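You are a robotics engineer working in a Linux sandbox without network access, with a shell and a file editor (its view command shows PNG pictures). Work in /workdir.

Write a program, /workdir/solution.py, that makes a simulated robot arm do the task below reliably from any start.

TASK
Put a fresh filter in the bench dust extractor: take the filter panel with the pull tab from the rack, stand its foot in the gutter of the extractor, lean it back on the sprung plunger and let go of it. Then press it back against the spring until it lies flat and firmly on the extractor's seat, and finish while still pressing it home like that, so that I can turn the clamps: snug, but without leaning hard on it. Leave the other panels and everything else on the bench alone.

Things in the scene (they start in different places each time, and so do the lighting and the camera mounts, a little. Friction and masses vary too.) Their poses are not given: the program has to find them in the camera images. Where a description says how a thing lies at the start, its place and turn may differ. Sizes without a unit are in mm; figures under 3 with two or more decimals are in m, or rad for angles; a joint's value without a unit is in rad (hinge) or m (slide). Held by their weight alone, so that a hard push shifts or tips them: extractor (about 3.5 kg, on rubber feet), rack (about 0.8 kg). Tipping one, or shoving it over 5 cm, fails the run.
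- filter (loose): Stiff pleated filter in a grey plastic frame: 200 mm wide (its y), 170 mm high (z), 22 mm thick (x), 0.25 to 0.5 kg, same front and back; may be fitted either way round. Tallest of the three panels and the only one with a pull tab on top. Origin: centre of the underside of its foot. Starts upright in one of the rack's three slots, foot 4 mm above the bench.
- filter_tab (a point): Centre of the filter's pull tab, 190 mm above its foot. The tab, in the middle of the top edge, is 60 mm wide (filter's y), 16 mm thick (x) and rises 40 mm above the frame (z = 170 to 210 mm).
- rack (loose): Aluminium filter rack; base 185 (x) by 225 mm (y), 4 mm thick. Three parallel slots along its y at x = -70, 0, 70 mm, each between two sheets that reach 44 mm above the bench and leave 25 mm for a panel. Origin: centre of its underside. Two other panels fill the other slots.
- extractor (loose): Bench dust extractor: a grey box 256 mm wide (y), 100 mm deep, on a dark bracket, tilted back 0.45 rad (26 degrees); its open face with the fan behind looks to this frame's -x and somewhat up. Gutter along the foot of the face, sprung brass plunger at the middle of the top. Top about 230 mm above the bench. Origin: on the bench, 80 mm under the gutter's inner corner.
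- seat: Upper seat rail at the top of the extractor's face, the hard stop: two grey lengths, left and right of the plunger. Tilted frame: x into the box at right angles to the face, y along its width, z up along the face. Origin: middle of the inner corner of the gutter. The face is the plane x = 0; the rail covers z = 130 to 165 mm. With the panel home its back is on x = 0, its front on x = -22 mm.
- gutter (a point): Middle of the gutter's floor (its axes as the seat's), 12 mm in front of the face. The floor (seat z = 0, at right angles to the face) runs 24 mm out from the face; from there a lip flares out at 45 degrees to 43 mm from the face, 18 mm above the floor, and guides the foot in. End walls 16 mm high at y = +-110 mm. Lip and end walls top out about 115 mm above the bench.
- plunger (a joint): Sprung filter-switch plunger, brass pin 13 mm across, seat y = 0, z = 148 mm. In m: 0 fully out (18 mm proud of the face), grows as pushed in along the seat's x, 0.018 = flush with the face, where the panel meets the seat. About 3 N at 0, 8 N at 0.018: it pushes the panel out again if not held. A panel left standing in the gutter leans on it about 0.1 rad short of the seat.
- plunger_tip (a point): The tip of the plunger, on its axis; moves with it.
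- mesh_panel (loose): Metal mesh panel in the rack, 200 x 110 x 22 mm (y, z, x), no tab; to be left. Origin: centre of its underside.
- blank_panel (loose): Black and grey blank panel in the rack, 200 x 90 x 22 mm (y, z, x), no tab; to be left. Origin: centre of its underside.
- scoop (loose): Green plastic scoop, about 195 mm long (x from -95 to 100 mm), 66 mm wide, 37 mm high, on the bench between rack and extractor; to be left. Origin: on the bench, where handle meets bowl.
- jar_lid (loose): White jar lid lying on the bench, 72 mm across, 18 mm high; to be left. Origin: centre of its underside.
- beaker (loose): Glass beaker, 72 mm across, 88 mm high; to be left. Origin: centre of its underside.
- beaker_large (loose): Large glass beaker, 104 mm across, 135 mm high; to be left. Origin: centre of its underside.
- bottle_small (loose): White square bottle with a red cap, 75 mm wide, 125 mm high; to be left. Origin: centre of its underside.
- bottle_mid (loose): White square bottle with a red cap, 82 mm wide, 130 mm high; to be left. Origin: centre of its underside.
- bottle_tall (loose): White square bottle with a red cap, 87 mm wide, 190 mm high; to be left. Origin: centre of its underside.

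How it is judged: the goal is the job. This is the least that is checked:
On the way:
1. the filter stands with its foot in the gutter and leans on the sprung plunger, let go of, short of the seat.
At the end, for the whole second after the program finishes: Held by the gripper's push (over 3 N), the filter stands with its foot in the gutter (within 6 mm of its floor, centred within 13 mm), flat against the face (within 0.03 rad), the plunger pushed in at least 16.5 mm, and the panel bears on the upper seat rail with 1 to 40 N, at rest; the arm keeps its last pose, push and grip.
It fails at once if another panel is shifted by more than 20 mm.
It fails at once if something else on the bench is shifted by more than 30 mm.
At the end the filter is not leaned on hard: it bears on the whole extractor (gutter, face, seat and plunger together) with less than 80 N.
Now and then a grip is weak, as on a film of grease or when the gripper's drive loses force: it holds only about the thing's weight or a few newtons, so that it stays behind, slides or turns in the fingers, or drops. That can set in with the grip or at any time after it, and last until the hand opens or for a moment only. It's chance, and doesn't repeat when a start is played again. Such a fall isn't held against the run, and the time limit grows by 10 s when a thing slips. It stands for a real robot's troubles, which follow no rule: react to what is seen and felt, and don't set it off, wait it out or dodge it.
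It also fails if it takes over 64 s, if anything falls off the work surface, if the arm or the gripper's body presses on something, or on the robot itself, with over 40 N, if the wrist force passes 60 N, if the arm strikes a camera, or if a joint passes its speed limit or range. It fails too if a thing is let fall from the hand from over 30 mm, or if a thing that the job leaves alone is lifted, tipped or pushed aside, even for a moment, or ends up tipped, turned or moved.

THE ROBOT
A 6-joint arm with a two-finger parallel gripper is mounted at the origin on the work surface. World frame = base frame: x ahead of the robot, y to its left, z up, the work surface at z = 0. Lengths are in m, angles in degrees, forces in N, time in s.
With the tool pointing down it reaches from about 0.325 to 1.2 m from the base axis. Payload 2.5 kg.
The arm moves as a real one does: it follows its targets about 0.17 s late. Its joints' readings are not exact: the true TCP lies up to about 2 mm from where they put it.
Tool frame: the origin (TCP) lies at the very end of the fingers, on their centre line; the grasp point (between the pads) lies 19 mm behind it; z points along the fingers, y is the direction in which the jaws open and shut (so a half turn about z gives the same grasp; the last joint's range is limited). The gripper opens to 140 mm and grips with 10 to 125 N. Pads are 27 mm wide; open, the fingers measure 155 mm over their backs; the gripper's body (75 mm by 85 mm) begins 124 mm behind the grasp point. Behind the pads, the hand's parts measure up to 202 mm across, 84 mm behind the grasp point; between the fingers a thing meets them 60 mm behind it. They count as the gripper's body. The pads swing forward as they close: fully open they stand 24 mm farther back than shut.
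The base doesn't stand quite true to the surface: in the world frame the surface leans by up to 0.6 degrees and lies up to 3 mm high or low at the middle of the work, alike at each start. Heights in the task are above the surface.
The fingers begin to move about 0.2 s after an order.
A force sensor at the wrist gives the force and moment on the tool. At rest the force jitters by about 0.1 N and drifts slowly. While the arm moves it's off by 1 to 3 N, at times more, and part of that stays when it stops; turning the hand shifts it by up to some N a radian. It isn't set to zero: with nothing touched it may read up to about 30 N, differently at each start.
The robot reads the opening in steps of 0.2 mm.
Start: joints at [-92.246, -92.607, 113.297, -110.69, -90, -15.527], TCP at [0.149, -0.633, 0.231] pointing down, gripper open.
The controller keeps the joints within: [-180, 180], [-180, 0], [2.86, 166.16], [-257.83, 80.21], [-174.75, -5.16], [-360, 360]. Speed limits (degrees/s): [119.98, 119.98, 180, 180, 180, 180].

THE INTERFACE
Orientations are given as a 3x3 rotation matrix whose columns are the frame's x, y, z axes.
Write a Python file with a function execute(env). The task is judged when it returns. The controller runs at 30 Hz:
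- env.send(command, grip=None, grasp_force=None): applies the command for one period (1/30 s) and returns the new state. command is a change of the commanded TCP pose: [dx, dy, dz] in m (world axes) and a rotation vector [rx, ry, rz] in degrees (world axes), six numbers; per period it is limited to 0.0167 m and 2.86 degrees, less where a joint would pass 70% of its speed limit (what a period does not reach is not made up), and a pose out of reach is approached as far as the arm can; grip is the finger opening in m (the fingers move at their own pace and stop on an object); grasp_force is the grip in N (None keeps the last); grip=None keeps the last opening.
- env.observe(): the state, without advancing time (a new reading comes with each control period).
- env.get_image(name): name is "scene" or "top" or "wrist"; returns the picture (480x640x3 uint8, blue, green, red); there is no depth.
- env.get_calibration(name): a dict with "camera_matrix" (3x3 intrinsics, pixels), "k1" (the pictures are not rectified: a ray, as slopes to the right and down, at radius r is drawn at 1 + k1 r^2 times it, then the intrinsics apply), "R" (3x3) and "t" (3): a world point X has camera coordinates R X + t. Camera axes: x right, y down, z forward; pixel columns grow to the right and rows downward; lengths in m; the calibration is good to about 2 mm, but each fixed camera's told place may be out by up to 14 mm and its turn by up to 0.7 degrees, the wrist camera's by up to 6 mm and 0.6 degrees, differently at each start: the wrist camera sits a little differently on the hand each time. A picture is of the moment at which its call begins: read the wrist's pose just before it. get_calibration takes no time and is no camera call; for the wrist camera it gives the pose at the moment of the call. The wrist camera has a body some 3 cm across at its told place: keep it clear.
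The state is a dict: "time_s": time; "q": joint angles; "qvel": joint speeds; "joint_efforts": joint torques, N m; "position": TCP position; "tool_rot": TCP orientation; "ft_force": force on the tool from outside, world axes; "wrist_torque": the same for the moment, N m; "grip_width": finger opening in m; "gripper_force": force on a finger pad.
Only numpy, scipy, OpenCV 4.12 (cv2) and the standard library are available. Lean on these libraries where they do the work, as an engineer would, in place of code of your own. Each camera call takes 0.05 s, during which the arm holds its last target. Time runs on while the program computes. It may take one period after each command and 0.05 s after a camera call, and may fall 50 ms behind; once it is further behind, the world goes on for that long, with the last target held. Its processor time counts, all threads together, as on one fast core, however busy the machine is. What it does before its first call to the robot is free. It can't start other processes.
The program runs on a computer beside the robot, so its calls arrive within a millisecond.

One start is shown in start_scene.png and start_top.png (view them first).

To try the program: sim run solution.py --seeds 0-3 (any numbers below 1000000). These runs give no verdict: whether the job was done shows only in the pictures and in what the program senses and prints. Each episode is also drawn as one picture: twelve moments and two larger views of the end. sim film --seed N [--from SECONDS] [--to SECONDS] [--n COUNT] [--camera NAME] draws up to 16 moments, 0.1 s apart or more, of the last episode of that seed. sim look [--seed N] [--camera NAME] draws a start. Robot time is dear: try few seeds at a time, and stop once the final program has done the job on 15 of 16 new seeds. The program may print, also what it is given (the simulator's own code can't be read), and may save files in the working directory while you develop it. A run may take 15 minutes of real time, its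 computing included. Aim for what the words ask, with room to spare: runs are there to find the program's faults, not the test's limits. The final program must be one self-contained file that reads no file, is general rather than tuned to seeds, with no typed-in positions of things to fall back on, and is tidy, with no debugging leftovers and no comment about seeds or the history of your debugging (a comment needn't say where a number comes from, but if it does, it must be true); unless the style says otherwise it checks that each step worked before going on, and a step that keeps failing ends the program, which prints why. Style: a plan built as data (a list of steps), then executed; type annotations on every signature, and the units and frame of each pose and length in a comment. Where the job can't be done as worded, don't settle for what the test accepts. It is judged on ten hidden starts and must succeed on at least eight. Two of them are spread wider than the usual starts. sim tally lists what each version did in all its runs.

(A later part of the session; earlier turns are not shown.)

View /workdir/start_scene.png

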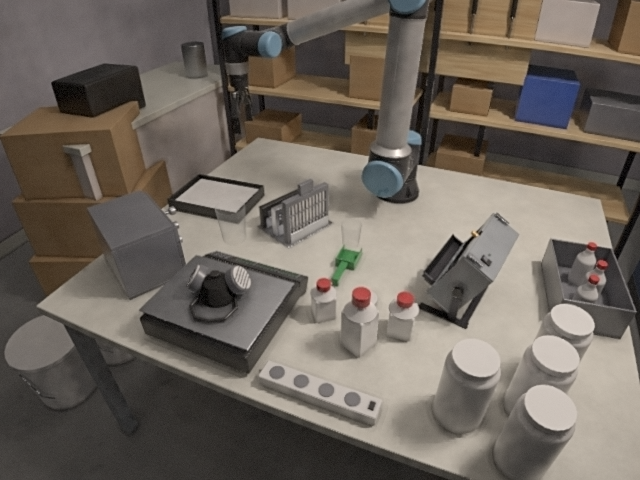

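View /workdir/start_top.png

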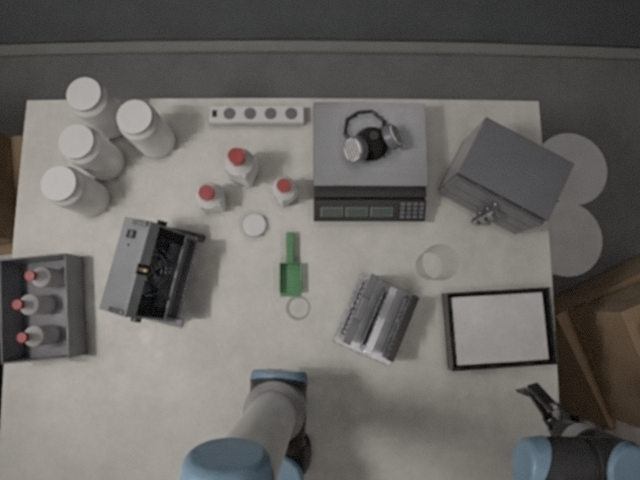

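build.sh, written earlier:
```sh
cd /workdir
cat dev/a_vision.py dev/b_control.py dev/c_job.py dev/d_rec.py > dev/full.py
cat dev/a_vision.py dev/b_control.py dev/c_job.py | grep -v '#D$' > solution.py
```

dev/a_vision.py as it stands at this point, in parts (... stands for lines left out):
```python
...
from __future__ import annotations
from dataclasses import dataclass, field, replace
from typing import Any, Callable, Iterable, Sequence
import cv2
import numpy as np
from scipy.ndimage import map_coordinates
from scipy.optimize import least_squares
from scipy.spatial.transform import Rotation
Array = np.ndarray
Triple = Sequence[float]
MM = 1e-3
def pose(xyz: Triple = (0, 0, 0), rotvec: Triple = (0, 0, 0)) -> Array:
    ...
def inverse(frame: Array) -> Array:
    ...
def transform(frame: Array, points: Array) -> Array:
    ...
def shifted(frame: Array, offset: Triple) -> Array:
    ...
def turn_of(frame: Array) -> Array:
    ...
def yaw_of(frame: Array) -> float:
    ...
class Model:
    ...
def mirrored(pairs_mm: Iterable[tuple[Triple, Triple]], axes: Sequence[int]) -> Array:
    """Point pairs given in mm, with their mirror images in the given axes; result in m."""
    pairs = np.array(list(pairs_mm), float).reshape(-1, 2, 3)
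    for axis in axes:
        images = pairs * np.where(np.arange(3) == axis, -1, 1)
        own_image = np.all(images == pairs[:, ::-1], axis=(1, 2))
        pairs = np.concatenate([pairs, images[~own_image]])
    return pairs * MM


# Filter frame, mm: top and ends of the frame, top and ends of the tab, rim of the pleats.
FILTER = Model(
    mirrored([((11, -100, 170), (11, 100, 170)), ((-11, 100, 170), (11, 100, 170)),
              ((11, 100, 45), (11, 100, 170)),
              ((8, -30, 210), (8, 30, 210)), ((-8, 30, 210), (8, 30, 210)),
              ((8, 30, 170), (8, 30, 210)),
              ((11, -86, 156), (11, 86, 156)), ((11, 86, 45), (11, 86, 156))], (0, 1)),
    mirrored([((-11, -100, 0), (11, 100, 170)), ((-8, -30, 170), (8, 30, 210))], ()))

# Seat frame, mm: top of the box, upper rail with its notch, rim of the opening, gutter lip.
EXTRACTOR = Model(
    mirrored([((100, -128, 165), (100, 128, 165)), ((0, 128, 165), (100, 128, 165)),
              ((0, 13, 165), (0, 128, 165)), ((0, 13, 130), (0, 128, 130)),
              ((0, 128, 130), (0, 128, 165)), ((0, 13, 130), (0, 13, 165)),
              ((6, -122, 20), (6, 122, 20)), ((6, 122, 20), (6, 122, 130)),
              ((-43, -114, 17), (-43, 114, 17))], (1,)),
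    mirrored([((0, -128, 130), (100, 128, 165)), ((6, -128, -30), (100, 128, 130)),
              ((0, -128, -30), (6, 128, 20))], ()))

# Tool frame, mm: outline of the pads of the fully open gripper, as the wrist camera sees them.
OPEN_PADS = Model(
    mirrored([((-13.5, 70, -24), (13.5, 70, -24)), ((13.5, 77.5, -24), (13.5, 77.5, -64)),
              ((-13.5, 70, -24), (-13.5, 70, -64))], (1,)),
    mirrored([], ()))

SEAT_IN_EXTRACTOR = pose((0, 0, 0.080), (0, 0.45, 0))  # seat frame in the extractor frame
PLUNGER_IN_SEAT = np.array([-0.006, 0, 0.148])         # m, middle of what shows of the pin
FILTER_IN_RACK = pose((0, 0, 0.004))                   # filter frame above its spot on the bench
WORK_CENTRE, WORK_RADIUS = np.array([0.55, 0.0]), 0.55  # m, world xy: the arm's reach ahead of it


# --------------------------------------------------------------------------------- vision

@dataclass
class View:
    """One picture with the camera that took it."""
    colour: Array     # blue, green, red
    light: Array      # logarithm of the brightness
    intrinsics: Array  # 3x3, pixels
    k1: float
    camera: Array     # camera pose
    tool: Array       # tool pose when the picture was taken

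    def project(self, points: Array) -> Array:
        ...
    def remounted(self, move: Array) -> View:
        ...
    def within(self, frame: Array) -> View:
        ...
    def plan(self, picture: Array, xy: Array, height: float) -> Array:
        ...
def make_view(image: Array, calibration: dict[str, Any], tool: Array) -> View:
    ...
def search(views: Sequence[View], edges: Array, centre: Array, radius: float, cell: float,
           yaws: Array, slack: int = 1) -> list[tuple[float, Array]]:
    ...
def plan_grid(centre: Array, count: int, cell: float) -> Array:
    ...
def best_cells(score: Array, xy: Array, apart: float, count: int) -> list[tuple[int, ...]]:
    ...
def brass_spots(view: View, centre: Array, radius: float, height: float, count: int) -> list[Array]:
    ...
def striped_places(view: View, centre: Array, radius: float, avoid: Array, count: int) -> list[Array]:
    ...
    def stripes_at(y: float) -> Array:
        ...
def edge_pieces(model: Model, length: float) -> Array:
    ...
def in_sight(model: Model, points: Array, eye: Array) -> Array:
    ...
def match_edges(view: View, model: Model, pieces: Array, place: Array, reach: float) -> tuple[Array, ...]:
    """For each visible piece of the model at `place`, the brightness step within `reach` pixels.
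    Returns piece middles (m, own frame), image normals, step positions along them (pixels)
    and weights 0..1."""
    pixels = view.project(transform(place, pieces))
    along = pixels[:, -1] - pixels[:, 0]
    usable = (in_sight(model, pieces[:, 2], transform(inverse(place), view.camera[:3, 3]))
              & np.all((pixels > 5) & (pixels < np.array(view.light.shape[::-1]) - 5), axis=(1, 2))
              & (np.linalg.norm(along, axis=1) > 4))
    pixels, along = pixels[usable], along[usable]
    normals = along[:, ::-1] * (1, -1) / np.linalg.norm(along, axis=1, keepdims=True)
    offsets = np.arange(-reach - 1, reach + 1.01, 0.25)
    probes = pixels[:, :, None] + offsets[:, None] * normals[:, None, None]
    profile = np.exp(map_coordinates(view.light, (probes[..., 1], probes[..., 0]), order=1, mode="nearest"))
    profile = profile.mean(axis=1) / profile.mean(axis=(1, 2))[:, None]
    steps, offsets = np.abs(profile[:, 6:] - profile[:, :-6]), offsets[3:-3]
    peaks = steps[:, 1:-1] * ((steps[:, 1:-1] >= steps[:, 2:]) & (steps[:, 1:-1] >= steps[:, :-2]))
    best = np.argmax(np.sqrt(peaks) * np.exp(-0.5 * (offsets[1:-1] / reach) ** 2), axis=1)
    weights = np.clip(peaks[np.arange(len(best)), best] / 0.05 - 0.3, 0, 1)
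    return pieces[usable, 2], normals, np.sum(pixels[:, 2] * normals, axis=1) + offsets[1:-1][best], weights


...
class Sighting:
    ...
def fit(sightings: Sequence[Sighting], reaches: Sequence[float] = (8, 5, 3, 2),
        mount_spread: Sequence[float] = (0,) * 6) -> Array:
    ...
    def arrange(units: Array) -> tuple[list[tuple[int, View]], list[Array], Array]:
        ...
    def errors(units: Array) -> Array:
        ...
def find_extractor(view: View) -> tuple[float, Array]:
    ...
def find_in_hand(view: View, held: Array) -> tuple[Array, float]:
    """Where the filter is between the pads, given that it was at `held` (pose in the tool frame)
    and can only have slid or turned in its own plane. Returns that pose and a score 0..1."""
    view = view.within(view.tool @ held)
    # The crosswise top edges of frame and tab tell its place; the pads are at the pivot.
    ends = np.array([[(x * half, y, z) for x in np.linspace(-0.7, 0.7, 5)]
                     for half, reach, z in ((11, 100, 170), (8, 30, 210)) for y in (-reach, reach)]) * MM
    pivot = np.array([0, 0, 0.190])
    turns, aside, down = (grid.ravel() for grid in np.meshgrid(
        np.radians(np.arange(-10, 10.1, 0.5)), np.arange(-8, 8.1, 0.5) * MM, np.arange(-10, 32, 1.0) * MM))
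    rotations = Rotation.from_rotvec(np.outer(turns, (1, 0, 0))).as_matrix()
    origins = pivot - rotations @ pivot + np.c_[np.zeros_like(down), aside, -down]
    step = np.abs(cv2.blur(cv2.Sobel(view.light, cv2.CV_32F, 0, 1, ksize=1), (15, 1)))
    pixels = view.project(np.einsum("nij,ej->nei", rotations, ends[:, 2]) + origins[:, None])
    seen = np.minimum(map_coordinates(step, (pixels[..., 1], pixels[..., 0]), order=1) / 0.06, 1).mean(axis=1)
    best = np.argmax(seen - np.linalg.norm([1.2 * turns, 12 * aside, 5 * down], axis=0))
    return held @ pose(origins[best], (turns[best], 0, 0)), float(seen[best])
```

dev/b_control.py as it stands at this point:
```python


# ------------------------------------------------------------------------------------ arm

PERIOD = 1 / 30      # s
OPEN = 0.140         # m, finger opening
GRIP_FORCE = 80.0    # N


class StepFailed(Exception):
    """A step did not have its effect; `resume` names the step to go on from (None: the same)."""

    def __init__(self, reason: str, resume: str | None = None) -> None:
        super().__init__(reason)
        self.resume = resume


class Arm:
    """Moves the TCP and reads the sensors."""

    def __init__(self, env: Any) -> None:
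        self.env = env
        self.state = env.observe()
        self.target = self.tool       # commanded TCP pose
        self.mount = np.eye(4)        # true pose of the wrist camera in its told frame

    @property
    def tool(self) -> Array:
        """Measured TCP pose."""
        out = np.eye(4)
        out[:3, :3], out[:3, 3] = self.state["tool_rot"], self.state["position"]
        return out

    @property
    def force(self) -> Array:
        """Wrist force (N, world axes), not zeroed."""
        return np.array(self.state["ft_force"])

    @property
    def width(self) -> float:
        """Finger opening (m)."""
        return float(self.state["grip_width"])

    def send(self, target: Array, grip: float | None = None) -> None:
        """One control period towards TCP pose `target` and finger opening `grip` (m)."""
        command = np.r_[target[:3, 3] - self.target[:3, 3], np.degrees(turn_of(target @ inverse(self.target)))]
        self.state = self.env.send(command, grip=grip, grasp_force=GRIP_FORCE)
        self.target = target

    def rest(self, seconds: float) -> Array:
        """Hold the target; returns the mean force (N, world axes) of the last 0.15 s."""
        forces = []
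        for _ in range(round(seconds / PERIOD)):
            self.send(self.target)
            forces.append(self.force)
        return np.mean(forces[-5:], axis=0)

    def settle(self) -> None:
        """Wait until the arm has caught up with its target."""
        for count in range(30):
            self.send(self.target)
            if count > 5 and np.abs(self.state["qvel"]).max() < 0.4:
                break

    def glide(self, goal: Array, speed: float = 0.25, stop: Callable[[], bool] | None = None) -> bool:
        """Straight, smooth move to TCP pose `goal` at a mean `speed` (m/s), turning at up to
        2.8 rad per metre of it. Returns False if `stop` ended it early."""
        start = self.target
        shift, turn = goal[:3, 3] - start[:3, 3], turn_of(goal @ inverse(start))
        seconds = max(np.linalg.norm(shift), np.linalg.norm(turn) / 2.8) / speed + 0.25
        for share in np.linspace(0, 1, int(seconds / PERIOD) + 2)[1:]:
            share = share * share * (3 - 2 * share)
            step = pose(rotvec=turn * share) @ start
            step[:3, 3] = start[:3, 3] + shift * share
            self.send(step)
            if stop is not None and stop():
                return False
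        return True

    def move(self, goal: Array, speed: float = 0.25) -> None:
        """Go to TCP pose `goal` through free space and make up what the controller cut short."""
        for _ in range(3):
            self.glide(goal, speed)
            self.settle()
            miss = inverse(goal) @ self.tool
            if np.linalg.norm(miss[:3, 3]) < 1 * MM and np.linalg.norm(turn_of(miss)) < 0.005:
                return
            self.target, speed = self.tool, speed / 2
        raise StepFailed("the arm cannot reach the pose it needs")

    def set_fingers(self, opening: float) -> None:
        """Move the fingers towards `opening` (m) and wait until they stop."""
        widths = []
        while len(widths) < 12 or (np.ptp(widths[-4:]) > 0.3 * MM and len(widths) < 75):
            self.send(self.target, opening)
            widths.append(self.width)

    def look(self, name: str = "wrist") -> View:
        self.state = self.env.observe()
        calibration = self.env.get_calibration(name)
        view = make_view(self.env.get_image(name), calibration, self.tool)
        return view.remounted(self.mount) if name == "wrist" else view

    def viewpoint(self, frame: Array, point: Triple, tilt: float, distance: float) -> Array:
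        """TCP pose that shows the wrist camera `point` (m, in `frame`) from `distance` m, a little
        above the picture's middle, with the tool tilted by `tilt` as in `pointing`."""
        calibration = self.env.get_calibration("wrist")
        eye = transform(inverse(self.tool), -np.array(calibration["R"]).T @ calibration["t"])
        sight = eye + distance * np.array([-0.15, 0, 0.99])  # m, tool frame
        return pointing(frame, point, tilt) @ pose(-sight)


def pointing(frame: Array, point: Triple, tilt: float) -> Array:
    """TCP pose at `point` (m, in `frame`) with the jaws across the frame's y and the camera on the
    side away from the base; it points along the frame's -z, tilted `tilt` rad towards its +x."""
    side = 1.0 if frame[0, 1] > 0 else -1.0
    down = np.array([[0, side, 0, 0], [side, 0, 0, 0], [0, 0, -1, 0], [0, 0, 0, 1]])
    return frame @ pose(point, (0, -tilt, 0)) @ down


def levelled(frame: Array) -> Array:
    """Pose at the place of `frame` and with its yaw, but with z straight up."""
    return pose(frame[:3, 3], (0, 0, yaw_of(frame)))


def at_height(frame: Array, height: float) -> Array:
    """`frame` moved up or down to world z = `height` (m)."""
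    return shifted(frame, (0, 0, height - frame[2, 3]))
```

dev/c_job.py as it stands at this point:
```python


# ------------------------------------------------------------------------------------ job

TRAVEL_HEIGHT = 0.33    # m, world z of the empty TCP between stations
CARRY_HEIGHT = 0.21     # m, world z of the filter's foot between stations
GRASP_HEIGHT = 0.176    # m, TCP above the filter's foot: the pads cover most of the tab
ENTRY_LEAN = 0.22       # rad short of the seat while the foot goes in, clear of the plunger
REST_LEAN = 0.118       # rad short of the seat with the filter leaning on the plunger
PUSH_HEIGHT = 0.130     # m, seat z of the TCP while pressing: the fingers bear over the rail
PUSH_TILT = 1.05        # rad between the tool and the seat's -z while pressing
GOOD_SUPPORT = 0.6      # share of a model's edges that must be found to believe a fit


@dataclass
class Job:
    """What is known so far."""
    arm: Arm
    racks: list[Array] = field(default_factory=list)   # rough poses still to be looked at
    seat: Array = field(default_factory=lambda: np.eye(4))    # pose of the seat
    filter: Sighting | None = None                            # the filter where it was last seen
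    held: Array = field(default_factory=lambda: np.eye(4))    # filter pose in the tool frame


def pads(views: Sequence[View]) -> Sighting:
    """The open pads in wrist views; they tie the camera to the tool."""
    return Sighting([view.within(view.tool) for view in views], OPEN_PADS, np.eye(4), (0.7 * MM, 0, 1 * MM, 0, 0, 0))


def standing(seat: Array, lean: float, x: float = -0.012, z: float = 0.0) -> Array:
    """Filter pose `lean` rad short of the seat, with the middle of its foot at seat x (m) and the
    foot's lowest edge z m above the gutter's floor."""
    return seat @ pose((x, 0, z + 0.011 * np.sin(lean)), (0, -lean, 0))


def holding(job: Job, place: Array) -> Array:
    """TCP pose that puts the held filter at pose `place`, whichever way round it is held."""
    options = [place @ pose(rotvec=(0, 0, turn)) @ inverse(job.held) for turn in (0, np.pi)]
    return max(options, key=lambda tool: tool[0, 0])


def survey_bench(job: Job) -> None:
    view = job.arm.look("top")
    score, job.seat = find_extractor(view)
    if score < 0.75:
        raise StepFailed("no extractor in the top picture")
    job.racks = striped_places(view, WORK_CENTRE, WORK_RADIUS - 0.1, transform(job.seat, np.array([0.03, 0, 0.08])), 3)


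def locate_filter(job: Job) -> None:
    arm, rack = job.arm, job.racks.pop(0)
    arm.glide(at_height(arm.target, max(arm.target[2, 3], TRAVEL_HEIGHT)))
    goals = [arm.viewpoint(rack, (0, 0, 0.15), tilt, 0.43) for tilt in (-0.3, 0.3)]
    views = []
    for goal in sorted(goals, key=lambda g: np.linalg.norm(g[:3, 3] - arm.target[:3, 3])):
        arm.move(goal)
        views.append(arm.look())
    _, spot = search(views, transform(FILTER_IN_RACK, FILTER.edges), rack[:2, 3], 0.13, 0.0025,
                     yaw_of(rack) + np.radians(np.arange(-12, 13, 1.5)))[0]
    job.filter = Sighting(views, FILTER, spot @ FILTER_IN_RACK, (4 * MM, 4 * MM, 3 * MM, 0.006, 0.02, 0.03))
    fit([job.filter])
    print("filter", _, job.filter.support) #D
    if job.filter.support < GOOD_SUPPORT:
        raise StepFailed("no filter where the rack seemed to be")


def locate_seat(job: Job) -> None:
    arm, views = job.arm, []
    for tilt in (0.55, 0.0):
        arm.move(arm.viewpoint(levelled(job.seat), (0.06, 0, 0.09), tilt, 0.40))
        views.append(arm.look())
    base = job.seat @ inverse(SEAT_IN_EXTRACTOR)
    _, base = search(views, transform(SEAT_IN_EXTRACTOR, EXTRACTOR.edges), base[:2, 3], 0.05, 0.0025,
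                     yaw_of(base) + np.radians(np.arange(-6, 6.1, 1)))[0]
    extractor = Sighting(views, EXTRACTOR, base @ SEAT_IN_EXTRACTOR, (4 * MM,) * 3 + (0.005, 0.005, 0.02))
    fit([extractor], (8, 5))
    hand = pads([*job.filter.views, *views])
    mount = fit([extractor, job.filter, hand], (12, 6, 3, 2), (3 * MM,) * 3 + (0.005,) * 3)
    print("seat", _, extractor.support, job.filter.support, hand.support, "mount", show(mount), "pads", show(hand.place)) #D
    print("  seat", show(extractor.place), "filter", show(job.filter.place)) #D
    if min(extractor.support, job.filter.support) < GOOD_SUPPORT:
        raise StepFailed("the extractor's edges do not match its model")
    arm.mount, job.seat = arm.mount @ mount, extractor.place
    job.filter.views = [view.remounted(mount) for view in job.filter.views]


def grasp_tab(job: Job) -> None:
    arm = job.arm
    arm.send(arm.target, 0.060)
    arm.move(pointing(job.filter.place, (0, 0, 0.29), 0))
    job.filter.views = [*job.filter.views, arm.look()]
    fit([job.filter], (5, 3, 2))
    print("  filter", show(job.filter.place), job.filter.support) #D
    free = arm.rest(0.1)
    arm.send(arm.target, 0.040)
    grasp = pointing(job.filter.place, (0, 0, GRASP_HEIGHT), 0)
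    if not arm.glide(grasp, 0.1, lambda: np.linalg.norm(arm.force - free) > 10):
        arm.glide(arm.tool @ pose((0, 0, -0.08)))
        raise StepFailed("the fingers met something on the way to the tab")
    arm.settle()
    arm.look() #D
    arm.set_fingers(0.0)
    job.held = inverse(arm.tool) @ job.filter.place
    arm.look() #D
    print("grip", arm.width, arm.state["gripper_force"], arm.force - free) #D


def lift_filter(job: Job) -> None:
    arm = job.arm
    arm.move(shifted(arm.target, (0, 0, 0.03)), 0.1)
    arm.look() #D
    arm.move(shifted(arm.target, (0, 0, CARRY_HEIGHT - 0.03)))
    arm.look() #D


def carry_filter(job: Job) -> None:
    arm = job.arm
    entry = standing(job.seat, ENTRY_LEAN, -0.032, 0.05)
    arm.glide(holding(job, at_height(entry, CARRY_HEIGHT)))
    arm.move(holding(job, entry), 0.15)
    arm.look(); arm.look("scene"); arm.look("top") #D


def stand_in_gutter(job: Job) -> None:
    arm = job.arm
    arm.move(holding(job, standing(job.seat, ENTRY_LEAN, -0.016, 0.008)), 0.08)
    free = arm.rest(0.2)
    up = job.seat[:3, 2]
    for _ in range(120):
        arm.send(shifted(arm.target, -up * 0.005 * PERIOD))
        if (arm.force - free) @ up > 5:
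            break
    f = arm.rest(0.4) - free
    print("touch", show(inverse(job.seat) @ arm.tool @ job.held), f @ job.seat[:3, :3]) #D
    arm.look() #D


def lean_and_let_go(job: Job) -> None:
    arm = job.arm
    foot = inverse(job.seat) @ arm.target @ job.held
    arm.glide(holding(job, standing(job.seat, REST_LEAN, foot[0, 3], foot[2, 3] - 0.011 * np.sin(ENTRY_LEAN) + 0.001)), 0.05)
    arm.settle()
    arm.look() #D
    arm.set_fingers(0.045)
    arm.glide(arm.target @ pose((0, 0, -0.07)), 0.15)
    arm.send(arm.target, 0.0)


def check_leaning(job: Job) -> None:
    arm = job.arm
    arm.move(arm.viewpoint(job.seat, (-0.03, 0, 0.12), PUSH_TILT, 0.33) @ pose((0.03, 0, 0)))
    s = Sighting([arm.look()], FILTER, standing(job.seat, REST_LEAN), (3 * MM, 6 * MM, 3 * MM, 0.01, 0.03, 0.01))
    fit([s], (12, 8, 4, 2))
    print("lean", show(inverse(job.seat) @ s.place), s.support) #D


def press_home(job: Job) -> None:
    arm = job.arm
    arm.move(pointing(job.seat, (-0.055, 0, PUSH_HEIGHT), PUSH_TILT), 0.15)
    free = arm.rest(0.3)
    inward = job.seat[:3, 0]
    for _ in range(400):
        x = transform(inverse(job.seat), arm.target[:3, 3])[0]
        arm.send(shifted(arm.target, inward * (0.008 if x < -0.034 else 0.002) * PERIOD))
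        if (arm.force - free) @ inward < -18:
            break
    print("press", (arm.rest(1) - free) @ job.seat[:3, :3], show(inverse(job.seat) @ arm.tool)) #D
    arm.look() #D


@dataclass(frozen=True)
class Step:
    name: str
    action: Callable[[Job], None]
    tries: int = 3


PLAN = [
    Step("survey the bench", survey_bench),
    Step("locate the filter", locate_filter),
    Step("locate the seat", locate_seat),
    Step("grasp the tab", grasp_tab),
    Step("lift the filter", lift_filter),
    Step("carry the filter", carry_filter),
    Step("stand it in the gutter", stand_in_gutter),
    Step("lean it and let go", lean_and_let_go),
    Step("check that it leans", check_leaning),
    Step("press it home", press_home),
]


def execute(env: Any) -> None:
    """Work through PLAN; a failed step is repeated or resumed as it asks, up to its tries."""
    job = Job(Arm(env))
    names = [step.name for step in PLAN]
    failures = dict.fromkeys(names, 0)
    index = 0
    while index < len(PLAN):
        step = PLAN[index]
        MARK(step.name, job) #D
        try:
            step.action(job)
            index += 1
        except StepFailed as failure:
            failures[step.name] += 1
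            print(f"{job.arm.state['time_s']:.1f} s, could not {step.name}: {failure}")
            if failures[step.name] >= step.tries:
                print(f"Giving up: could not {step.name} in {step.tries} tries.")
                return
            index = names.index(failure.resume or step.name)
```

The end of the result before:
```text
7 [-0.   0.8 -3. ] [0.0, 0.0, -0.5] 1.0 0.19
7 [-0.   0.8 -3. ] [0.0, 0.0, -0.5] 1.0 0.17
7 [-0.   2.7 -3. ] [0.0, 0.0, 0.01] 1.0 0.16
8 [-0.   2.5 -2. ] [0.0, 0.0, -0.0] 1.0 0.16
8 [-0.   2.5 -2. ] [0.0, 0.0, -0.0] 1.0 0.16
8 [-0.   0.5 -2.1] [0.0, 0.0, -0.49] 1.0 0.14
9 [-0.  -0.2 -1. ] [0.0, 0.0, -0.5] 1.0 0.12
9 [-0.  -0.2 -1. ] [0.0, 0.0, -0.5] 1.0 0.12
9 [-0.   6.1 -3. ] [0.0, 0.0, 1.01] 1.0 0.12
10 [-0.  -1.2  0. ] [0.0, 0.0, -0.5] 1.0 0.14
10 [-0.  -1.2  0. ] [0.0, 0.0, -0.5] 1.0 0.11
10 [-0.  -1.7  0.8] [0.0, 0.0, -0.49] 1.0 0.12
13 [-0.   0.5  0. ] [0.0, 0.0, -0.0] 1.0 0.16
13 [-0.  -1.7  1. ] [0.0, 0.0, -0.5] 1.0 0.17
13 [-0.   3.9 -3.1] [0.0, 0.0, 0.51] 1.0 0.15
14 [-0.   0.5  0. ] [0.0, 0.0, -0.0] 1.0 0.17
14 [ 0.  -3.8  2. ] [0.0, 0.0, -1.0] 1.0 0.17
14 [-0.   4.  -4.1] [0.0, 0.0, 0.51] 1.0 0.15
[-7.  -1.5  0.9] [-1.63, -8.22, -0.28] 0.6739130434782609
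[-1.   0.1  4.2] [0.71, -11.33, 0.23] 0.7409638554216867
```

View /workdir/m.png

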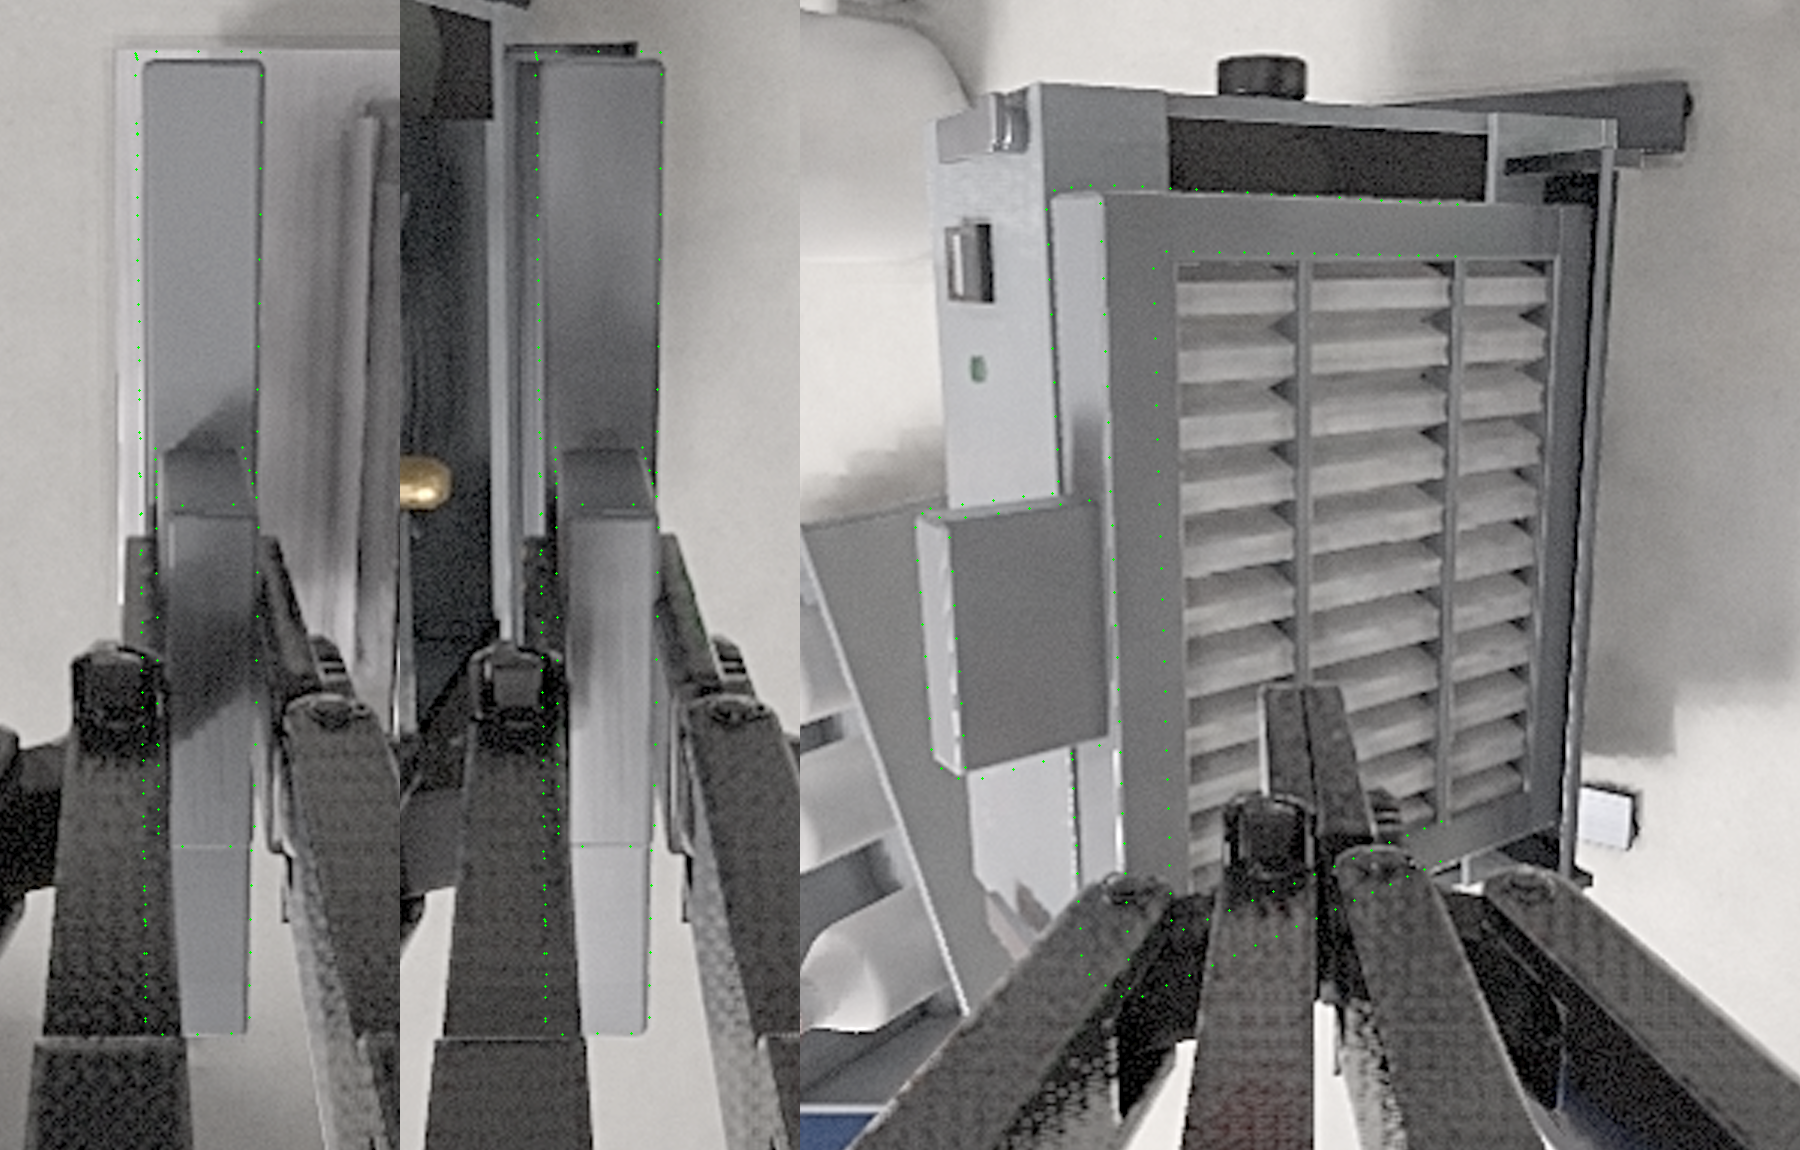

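```bash
cd /workdir; python3 - <<'E'
s=open('dev/a_vision.py').read()
a=s.index('# Filter frame, mm');b=s.index('# Seat frame, mm')
s=s[:a]+'''# Filter frame, mm: top and ends of the frame, top and ends of the tab, rim of the pleats.
# The outer edges are rounded, so they show about half a millimetre inside the stated sizes.
FILTER = Model(
    mirrored([((10.6, -99.6, 169.6), (10.6, 99.6, 169.6)), ((-10.6, 99.6, 169.6), (10.6, 99.6, 169.6)),
              ((10.6, 99.6, 45), (10.6, 99.6, 169.6)),
              ((7.6, -29.6, 209.6), (7.6, 29.6, 209.6)), ((-7.6, 29.6, 209.6), (7.6, 29.6, 209.6)),
              ((7.6, 29.6, 170), (7.6, 29.6, 209.6)),
              ((10.6, -85, 154.5), (10.6, 85, 154.5)), ((10.6, 85, 45), (10.6, 85, 154.5))], (0, 1)),
    mirrored([((-10.6, -99.6, 0), (10.6, 99.6, 169.6)), ((-7.6, -29.6, 169), (7.6, 29.6, 209.6))], ()))

'''+s[b:]
s=s.replace("    tool: Array       # tool pose when the picture was taken\n","    tool: Array       # tool pose when the picture was taken\n    rows: int = 480   # how many rows, from the top, the gripper leaves free\n")
s=s.replace("np.array(view.light.shape[::-1]) - 5","(view.light.shape[1] - 5, view.rows - 5)")
s=s.replace('''    ends = np.array([[(x * half, y, z) for x in np.linspace(-0.7, 0.7, 5)]
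                     for half, reach, z in ((11, 100, 170), (8, 30, 210)) for y in (-reach, reach)]) * MM
''','''    ends = np.array([(0, side * y, z) for y, z in ((99.6, 169.6), (29.6, 209.6)) for side in (-1, 1)]) * MM
''').replace("rotations, ends[:, 2])","rotations, ends)")
s=s.replace("np.minimum(map_coordinates(step, (pixels[..., 1], pixels[..., 0]), order=1) / 0.06, 1)","np.tanh(map_coordinates(step, (pixels[..., 1], pixels[..., 0]), order=1) / 0.08)")
s=s.replace("    step = np.abs(cv2.blur(cv2.Sobel(view.light, cv2.CV_32F, 0, 1, ksize=1), (15, 1)))\n","    step = cv2.blur(np.abs(cv2.blur(cv2.Sobel(view.light, cv2.CV_32F, 0, 1, ksize=1), (15, 1))), (1, 3))\n")
open('dev/a_vision.py','w').write(s)
s=open('dev/b_control.py').read()
s=s.replace('''view.remounted(self.mount) if name''','''replace(view.remounted(self.mount), rows=330) if name''')
s=s.replace('''    def set_fingers(''','''    def feel(self, direction: Array, distance: float, speed: float, limit: float, free: Array) -> bool:
        """Creep along world `direction` at `speed` (m/s) for at most `distance` m, until the force
        against it is `limit` N more than the reading `free`. Returns whether it got that far."""
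        for _ in range(round(distance / (speed * PERIOD))):
            if (free - self.force) @ direction > limit:
                return True
            self.send(shifted(self.target, direction * speed * PERIOD))
        return False

    def set_fingers(''')
s=s.replace('''    def send(self''','''    @property
    def pinching(self) -> bool:
        """Whether something is between the closed fingers."""
        return self.width > 0.008

    @property
    def grip_is_firm(self) -> bool:
        return self.pinching and self.state["gripper_force"] > 0.5 * GRIP_FORCE

    def send(self''')
open('dev/b_control.py','w').write(s)

s=open('dev/c_job.py').read()
s=s.replace("[view.within(view.tool) for view in views], OPEN_PADS, np.eye(4), (0.7","[replace(view.within(view.tool), rows=480) for view in views], OPEN_PADS, np.eye(4),\n                    (0.7")
a=s.index('def grasp_tab');b=s.index('@dataclass(frozen=True)\nclass Step')
s=s[:a]+'''def grasp_tab(job: Job) -> None:
    arm = job.arm
    arm.send(arm.target, 0.060)
    arm.move(pointing(job.filter.place, (0, 0, 0.27), 0))
    job.filter.views = [*job.filter.views, arm.look()]
    fit([job.filter], (5, 3, 2))
    print("  filter", show(job.filter.place), job.filter.support) #D
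    if job.filter.support < GOOD_SUPPORT:
        raise StepFailed("the filter is not where it was", "find the filter again")
    free = arm.rest(0.1)
    arm.send(arm.target, 0.040)
    if not arm.glide(pointing(job.filter.place, (0, 0, GRASP_HEIGHT), 0), 0.1,
                     lambda: np.linalg.norm(arm.force - free) > 10):
        let_go(arm)
        raise StepFailed("the fingers met something on the way to the tab", "find the filter again")
    for opening in np.linspace(0.026, 0.012, 10):
        arm.send(arm.target, opening)
    arm.set_fingers(0.0)
    print("grip", arm.width, arm.state["gripper_force"], arm.force - free) #D
    if not arm.grip_is_firm or arm.width > 0.019:
        let_go(arm)
        raise StepFailed("no firm grip on the tab")
    seen = inverse(arm.tool) @ job.filter.place
    job.held = seen.copy()
    job.held[1, 3] = 0.0  # the jaws centre the tab between them
    job.held_seen, q = find_in_hand(arm.look(), job.held)
    print("held", show(seen), show(inverse(job.held) @ job.held_seen), q) #D


def let_go(arm: Arm) -> None:
    """Open the fingers and draw them back clear of the tab."""
    arm.set_fingers(0.045)
    arm.move(arm.target @ pose((0, 0, -0.075)), 0.15)


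def has_slipped(job: Job) -> bool:
    """Look at the filter in the hand; if it has slid or turned, note how it sits now."""
    seen, q = find_in_hand(job.arm.look(), job.held_seen)
    slip = inverse(job.held_seen) @ seen
    print("  slip", show(slip), round(q, 2), job.arm.width, round(job.arm.state["gripper_force"])) #D
    if abs(slip[2, 3]) < 3.5 * MM and abs(slip[1, 3]) < 5 * MM:
        return False
    job.held, job.held_seen = job.held @ slip, seen
    return True


def check_not_dropped(arm: Arm) -> None:
    if not arm.pinching:
        arm.rest(0.6)
        raise StepFailed("the filter has left the fingers", "find the filter again")


def lift_filter(job: Job) -> None:
    """Lift straight out, a little at first. If the grip gives, put it back and grip anew."""
    arm, start = job.arm, job.arm.target
    for lifted in (shifted(start, 0.015 * job.filter.place[:3, 2]), shifted(start, 0.06 * job.filter.place[:3, 2]),
                   shifted(start, (0, 0, CARRY_HEIGHT - job.filter.place[2, 3]))):
        arm.glide(lifted, 0.15, lambda: not arm.grip_is_firm)
        arm.settle()
        check_not_dropped(arm)
        if has_slipped(job) or not arm.grip_is_firm:
            free = arm.force
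            arm.glide(holding(job, job.filter.place @ pose((0, 0, 0.003))), 0.1, lambda: (arm.force - free)[2] > 8)
            arm.feel(-job.filter.place[:3, 2], 0.006, 0.008, 4.0, free)
            let_go(arm)
            job.filter.views = []
            raise StepFailed("the filter slips in the fingers", "grasp the tab")


def carry_filter(job: Job) -> None:
    arm = job.arm
    entry = standing(job.seat, ENTRY_LEAN, -0.032, 0.06)
    arm.glide(holding(job, at_height(entry, CARRY_HEIGHT)), stop=lambda: not arm.pinching)
    check_not_dropped(arm)
    arm.settle()
    has_slipped(job)


def stand_in_gutter(job: Job) -> None:
    arm = job.arm
    free, up = arm.force, job.seat[:3, 2]
    for x, z, speed in ((-0.022, 0.035, 0.15), (-0.014, 0.006, 0.06)):
        clear = arm.glide(holding(job, standing(job.seat, ENTRY_LEAN, x, z)), speed,
                          lambda: np.linalg.norm(arm.force - free) > 9 or not arm.pinching)
        check_not_dropped(arm)
        if not clear:
            break
        arm.settle()
        has_slipped(job)
    touched = clear and arm.feel(-up, 0.014, 0.006, 4.0, arm.rest(0.17))
    f = arm.rest(0.3) - free
    check_not_dropped(arm)
    foot = inverse(job.seat) @ arm.tool @ job.held
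    print("touch", touched, show(foot), f @ job.seat[:3, :3]) #D
    if foot[2, 3] > 0.010:
        arm.move(shifted(arm.tool, 0.04 * up), 0.1)
        has_slipped(job)
        raise StepFailed("the foot stopped above the gutter's floor")


def lean_and_let_go(job: Job) -> None:
    arm = job.arm
    foot = inverse(job.seat) @ arm.tool @ job.held
    free = arm.force
    arm.glide(holding(job, standing(job.seat, REST_LEAN, -0.013, foot[2, 3] - 0.011 * np.sin(ENTRY_LEAN) + 0.0005)), 0.05)
    arm.settle()
    print("leaned", (arm.force - free) @ job.seat[:3, :3]) #D
    let_go(arm)


def check_leaning(job: Job) -> None:
    arm = job.arm
    views = [arm.look()]
    arm.send(arm.target, 0.0)
    arm.move(arm.viewpoint(job.seat, (-0.03, 0, 0.12), PUSH_TILT, 0.35))
    views.append(arm.look())
    expected = standing(job.seat, REST_LEAN)
    job.filter = Sighting(views, FILTER, expected, (2 * MM, 6 * MM, 3 * MM, 0.01, 0.02, 0.01))
    fit([job.filter], (14, 8, 4, 2))
    error = transform(inverse(expected) @ job.filter.place, TAB) - TAB
    print("lean", show(inverse(job.seat) @ job.filter.place), job.filter.support, error * 1000) #D
    if job.filter.support < GOOD_SUPPORT:
        raise StepFailed("the filter is not on the extractor", "find the filter again")
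    if np.any(np.abs(error) > (0.008, 0.011, 0.006)):
        raise StepFailed("the filter does not stand right", "grasp the tab")


def press_home(job: Job) -> None:
    arm, inward = job.arm, job.seat[:3, 0]
    arm.move(pointing(job.seat, (-0.050, 0, PUSH_HEIGHT), PUSH_TILT), 0.15)
    free = arm.rest(0.3)
    arm.feel(inward, 0.019, 0.010, 11.0, free)
    arm.feel(inward, 0.012, 0.002, 13.0, free)
    for _ in range(6):
        push = (free - arm.rest(0.4)) @ inward
        print("  push", round(push, 1), show(inverse(job.seat) @ arm.tool)) #D
        if abs(push - PUSH_FORCE) < 1.0:
            break
        arm.send(shifted(arm.target, inward * np.clip((PUSH_FORCE - push) / PUSH_STIFFNESS, -0.4 * MM, 0.4 * MM)))
    depth = transform(inverse(job.seat), arm.tool[:3, 3])[0]
    print("press", (arm.rest(1) - free) @ job.seat[:3, :3], show(inverse(job.seat) @ arm.tool)) #D
    arm.look() #D
    if abs(push - PUSH_FORCE) > 3.0 or abs(depth - HOME_X) > 0.005:
        arm.move(shifted(arm.tool, -0.04 * inward), 0.05)
        raise StepFailed(f"no hard stop at the seat ({push:.0f} N at {depth / MM:.0f} mm)", "check that it leans")
    print(f"The filter is home, pressed with {push:.0f} N.")


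def find_again(job: Job) -> None:
    arm = job.arm
    arm.look(); arm.look("top"); arm.look("scene") #D
    raise StepFailed("lost")


'''+s[b:]
s=s.replace('''    Step("grasp the tab"''','''    Step("find the filter again", find_again, recovery=True),
    Step("grasp the tab"''').replace("    tries: int = 3\n","    tries: int = 3\n    recovery: bool = False  # run only when a failed step asks for it\n")
s=s.replace('''            index += 1
''','''            index += 1
            while index < len(PLAN) and PLAN[index].recovery:
                index += 1
''')
s=s.replace("GOOD_SUPPORT =","""PUSH_FORCE = 16.5       # N, about twice what the plunger takes
PUSH_STIFFNESS = 16e3   # N/m of arm and fingers against the seat
HOME_X = -0.025         # m, seat x of the TCP with the filter home
TAB = np.array([0, 0, 0.190])  # m, filter frame
GOOD_SUPPORT =""")
s=s.replace("# filter pose in the tool frame\n","# filter pose in the tool frame\n    held_seen: Array = field(default_factory=lambda: np.eye(4))  # the same, as the camera reads it\n")
open('dev/c_job.py','w').write(s)
E
sh dev/build.sh; python3 dev/t3.py;  time sim run dev/full.py --seeds 1-4
```

```text
7 [-0.  -0.2  0. ] [0.0, 0.0, -0.5] 0.81 0.19
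7 [-0.  -0.2  0. ] [0.0, 0.0, -0.5] 0.81 0.14
7 [-0.   0.4 -1.1] [0.0, 0.0, -0.49] 0.82 0.14
8 [-0.  2. -1.] [0.0, 0.0, -0.0] 0.79 0.13
8 [-0.  -0.7  1. ] [0.0, 0.0, -0.5] 0.78 0.16
8 [-0.   2.1 -1.1] [0.0, 0.0, 0.01] 0.79 0.16
9 [-0.  -0.2  0. ] [0.0, 0.0, -0.5] 0.9 0.17
9 [-0.  -0.7  1. ] [0.0, 0.0, -0.5] 0.9 0.17
9 [-0.   2.2 -2.1] [0.0, 0.0, 0.01] 0.91 0.12
10 [-0.  -0.2  0. ] [0.0, 0.0, -0.5] 0.74 0.11
10 [-0.  -0.2  0. ] [0.0, 0.0, -0.5] 0.74 0.13
10 [-0.  -0.1 -0.1] [0.0, 0.0, -0.49] 0.75 0.11
13 [ 0.   0.3 -1. ] [0.0, 0.0, -0.5] 0.79 0.11
13 [-0.   0.3 -1. ] [0.0, 0.0, -0.5] 0.79 0.11
13 [-0.   0.4 -1.1] [0.0, 0.0, -0.49] 0.78 0.13
14 [-0.  -1.2  1. ] [0.0, 0.0, -0.5] 0.87 0.12
14 [-0.  -1.2  1. ] [0.0, 0.0, -0.5] 0.87 0.13
14 [-0.   1.6 -1.1] [0.0, 0.0, 0.01] 0.87 0.14
[-8.8 -1.5  0.4] [-0.99, -7.54, -0.26] 0.8043478260869565
[-5.9  0.5  2.9] [0.81, -9.55, 0.34] 0.7485029940119761
seed 1: ran (41.18 s, 0.57 s of it while the program computed)
  peaks (forces smoothed over 0.04 s; joint_speed as a share of its limit): {'wrist_N': 18.29, 'joint_speed': 0.39}
  printed:
    filter 0.775205659866333 0.8545454545454545
    seat 0.9149708218044705 0.9247787610619469 0.8727272727272727 0.625 mount [ 3.6 -2.1  1.6] [0.51, 0.12, 0.13] pads [-0.2  0.   0.6] [0.0, 0.0, 0.0]
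      seat [567.  327.2  78.6] [105.34, 26.02, 0.19] filter [ 446.3 -345.     2.5] [80.37, 0.34, -0.85]
      filter [ 446.5 -344.7    2.3] [80.4, 0.23, -0.91] 0.8819875776397516
    grip 0.013511 78.59957814216614 [-0.2 -0.1  3.6]
    held [ -0.3  -0.3 176.3] [-90.0, 0.03, -179.97] [ 0.   2.8 -1. ] [0.0, 0.0, 1.0] 0.8803980350494385
      slip [-0. -0. -0.] [-0.0, 0.0, -0.0] 0.84 0.013511 78
      slip [-0.  -1.8  0. ] [0.0, 0.0, -1.0] 0.89 0.013511 78
      slip [-0.   0.3 -1. ] [0.0, 0.0, -0.5] 0.92 0.013511 78
      slip [-0.  -0.7  0. ] [0.0, 0.0, -0.5] 0.78 0.013511 78
      slip [-0. -0. -0.] [-0.0, 0.0, -0.0] 0.76 0.013511 78
      slip [-0.  -1.2  1. ] [0.0, 0.0, -0.5] 0.76 0.013511 78
    touch True [-13.6  -0.1   0.1] [0.01, -12.65, -0.03] [0.1 2.7 9.5]
    leaned [ 0.4 -3.  -7.6]
    lean [-7.8  1.4  0.3] [-0.31, -7.88, 0.22] 0.8085106382978723 [ 0.3  0.8 -1.5]
      push 15.7 [-24.7  -0.7 130.6] [-90.06, -0.07, -119.89]
    press [-15.7   4.7   7.8] [-24.7  -0.7 130.6] [-90.06, -0.07, -119.89]
    The filter is home, pressed with 16 N.
    times [('survey', 0.0), ('locate', 0.0), ('locate', 4.7), ('grasp', 9.1), ('lift', 15.1), ('carry', 18.5), ('stand', 22.0), ('lean', 26.3), ('check', 29.2), ('press', 31.3)]
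    data/r21865712.pkl
seed 2: ran (38.08 s, 0.82 s of it while the program computed)
  peaks (forces smoothed over 0.04 s; joint_speed as a share of its limit): {'wrist_N': 20.22, 'joint_speed': 0.55}
  printed:
    filter 0.8467237472534179 0.8547008547008547
    seat 0.869134267171224 0.839622641509434 0.8782608695652174 0.734375 mount [-1.6 -1.3 -1.8] [-0.34, -0.05, 0.58] pads [-0.3  0.   0.1] [0.0, 0.0, 0.0]
      seat [424.  122.2  78.5] [76.49, 25.84, 0.34] filter [ 521.2 -215.4    0.5] [77.51, 1.43, 0.16]
      filter [ 523.6 -213.3    1.2] [78.0, 0.75, -0.56] 0.8888888888888888
    grip 0.013511 78.44614505767822 [-0.5  0.2  4.1]
    held [ -0.4  -0.2 176.4] [-90.0, 0.02, -179.96] [0. 2. 0.] [0.0, 0.0, 0.0] 0.7947654128074646
      slip [0. 0. 0.] [0.0, 0.0, 0.0] 0.81 0.013511 78
      slip [0. 0. 0.] [0.0, 0.0, 0.0] 0.79 0.013511 78
      slip [0. 0. 0.] [0.0, 0.0, 0.0] 0.78 0.013511 78
      slip [0. 0. 0.] [0.0, 0.0, 0.0] 0.81 0.013511 78
      slip [0. 0. 0.] [0.0, 0.0, 0.0] 0.86 0.013511 78
      slip [0. 0. 0.] [0.0, 0.0, 0.0] 0.86 0.013511 78
    touch True [-13.8  -0.3   0.2] [-0.0, -12.65, -0.04] [-1.2  2.7  9.7]
    leaned [ 1.  -3.  -8.9]
    lean [-10.1  -0.3   1.6] [-0.18, -7.16, -0.35] 0.8287671232876712 [0.6 1.  0.1]
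      push 16.9 [-25.7  -0.6 130.6] [-90.04, -0.07, -119.89]
    press [-17.    6.4   8.8] [-25.7  -0.6 130.5] [-90.04, -0.07, -119.89]
    The filter is home, pressed with 17 N.
    times [('survey', 0.0), ('locate', 0.0), ('locate', 5.4), ('grasp', 8.9), ('lift', 13.8), ('carry', 17.2), ('stand', 19.4), ('lean', 23.8), ('check', 26.6), ('press', 28.7)]
    data/r21859570.pkl
seed 3: ran (37.57 s, 0.53 s of it while the program computed)
  peaks (forces smoothed over 0.04 s; joint_speed as a share of its limit): {'wrist_N': 19.23, 'joint_speed': 0.47}
  printed:
    filter 0.8155397415161133 0.89
    seat 0.894712871975369 0.9045454545454545 0.94 0.609375 mount [ 0.8 -1.3  4.3] [0.38, -0.23, -0.16] pads [-0.1  0.   0.8] [0.0, 0.0, 0.0]
      seat [486.4 174.2  78.8] [92.68, 25.59, 0.31] filter [ 431.4 -133.5    1.2] [75.52, 0.05, 0.5]
      filter [ 431.7 -133.1    1.1] [75.55, -0.18, 0.48] 0.948051948051948
    grip 0.013511 78.4637975692749 [-0.2 -0.   3.5]
    held [ -0.3  -0.1 176.3] [-90.0, 0.01, -179.97] [-0. -0.  0.] [0.0, 0.0, 0.0] 0.887844979763031
      slip [-0.  -0.5  0. ] [0.0, 0.0, 0.0] 0.89 0.013511 78
      slip [-0.  -0.5  0. ] [0.0, 0.0, 0.0] 0.85 0.013511 78
      slip [-0. -0. -1.] [0.0, 0.0, 0.0] 0.79 0.013511 78
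      slip [-0.  -0.5  0. ] [0.0, 0.0, 0.0] 0.89 0.013511 78
      slip [-0.  -0.5  0. ] [0.0, 0.0, 0.0] 0.91 0.013511 78
      slip [-0.  -0.5  0. ] [0.0, 0.0, 0.0] 0.9 0.013511 78
    touch True [-13.8  -0.4  -1.1] [-0.0, -12.64, -0.04] [-0.8 -0.3  9.9]
    leaned [ 0.2  0.1 -8.2]
    lean [-8.7 -1.3  0.4] [-0.35, -7.39, 0.17] 0.8181818181818182 [ 1.1 -1.7 -1.3]
      push 16.5 [-25.8  -0.7 130.5] [-90.05, -0.08, -119.91]
    press [-16.5   5.1   8.3] [-25.8  -0.7 130.5] [-90.05, -0.08, -119.9]
    The filter is home, pressed with 16 N.
    times [('survey', 0.0), ('locate', 0.0), ('locate', 5.2), ('grasp', 8.7), ('lift', 13.2), ('carry', 16.6), ('stand', 18.7), ('lean', 23.2), ('check', 26.1), ('press', 28.2)]
    data/r21858581.pkl
seed 4: ran (38.22 s, 0.55 s of it while the program computed)
  peaks (forces smoothed over 0.04 s; joint_speed as a share of its limit): {'wrist_N': 20.4, 'joint_speed': 0.41}
  printed:
    filter 0.8415142059326172 0.9166666666666666
    seat 0.8380502594841851 0.8974358974358975 0.9166666666666666 0.640625 mount [ 0.4  2.6 -3. ] [0.77, -0.07, 0.17] pads [0.2 0.  0.3] [0.0, 0.0, 0.0]
      seat [519.  178.5  79.7] [75.49, 26.31, 0.33] filter [ 505.9 -215.     0.8] [76.09, -0.94, 0.13]
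      filter [ 506.2 -213.6    0.3] [76.13, -1.58, 0.15] 0.9322033898305084
    grip 0.01374 77.97371383581776 [-2.2 -0.3  5.3]
    held [ -0.3  -0.4 176.4] [-90.0, 0.04, -179.97] [0.  0.5 0. ] [-0.0, 0.0, 0.0] 0.8611820340156555
      slip [ 0.  -1.2  0. ] [0.0, 0.0, -0.5] 0.85 0.013511 78
      slip [0. 0. 0.] [-0.0, 0.0, 0.0] 0.84 0.013511 78
      slip [ 0.   0.5 -1. ] [-0.0, 0.0, 0.0] 0.76 0.013511 78
      slip [ 0.  -0.7 -2. ] [0.0, 0.0, -0.5] 0.85 0.013511 79
      slip [ 0.  -0.7 -2. ] [0.0, 0.0, -0.5] 0.89 0.013511 79
      slip [ 0.  -3.3  0. ] [0.0, 0.0, -1.0] 0.9 0.013511 79
    touch True [-13.5  -0.    0.1] [0.0, -12.66, -0.01] [2.5 0.2 5.3]
    leaned [-0.9 -0.3 -5.1]
    lean [-8.2 -0.2  0.6] [-0.35, -7.73, 0.59] 0.831081081081081 [ 0.4 -2.  -1.2]
      push 16.0 [-25.1  -0.6 130.8] [-90.05, -0.07, -119.84]
    press [-16.1   7.3  10.1] [-25.1  -0.6 130.8] [-90.05, -0.08, -119.84]
    The filter is home, pressed with 16 N.
    times [('survey', 0.0), ('locate', 0.0), ('locate', 5.3), ('grasp', 8.8), ('lift', 13.7), ('carry', 17.1), ('stand', 19.5), ('lean', 23.7), ('check', 26.6), ('press', 28.6)]
    data/r21861627.pkl
seed 1 drawn, picture: /workdir/pics/film_7_1.png
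seed 2 drawn, picture: /workdir/pics/film_7_2.png
seed 3 drawn, picture: /workdir/pics/film_7_3.png
seed 4 drawn, picture: /workdir/pics/film_7_4.png
4 run

real	2m18.100s
user	0m0.069s
sys	0m0.004s
```

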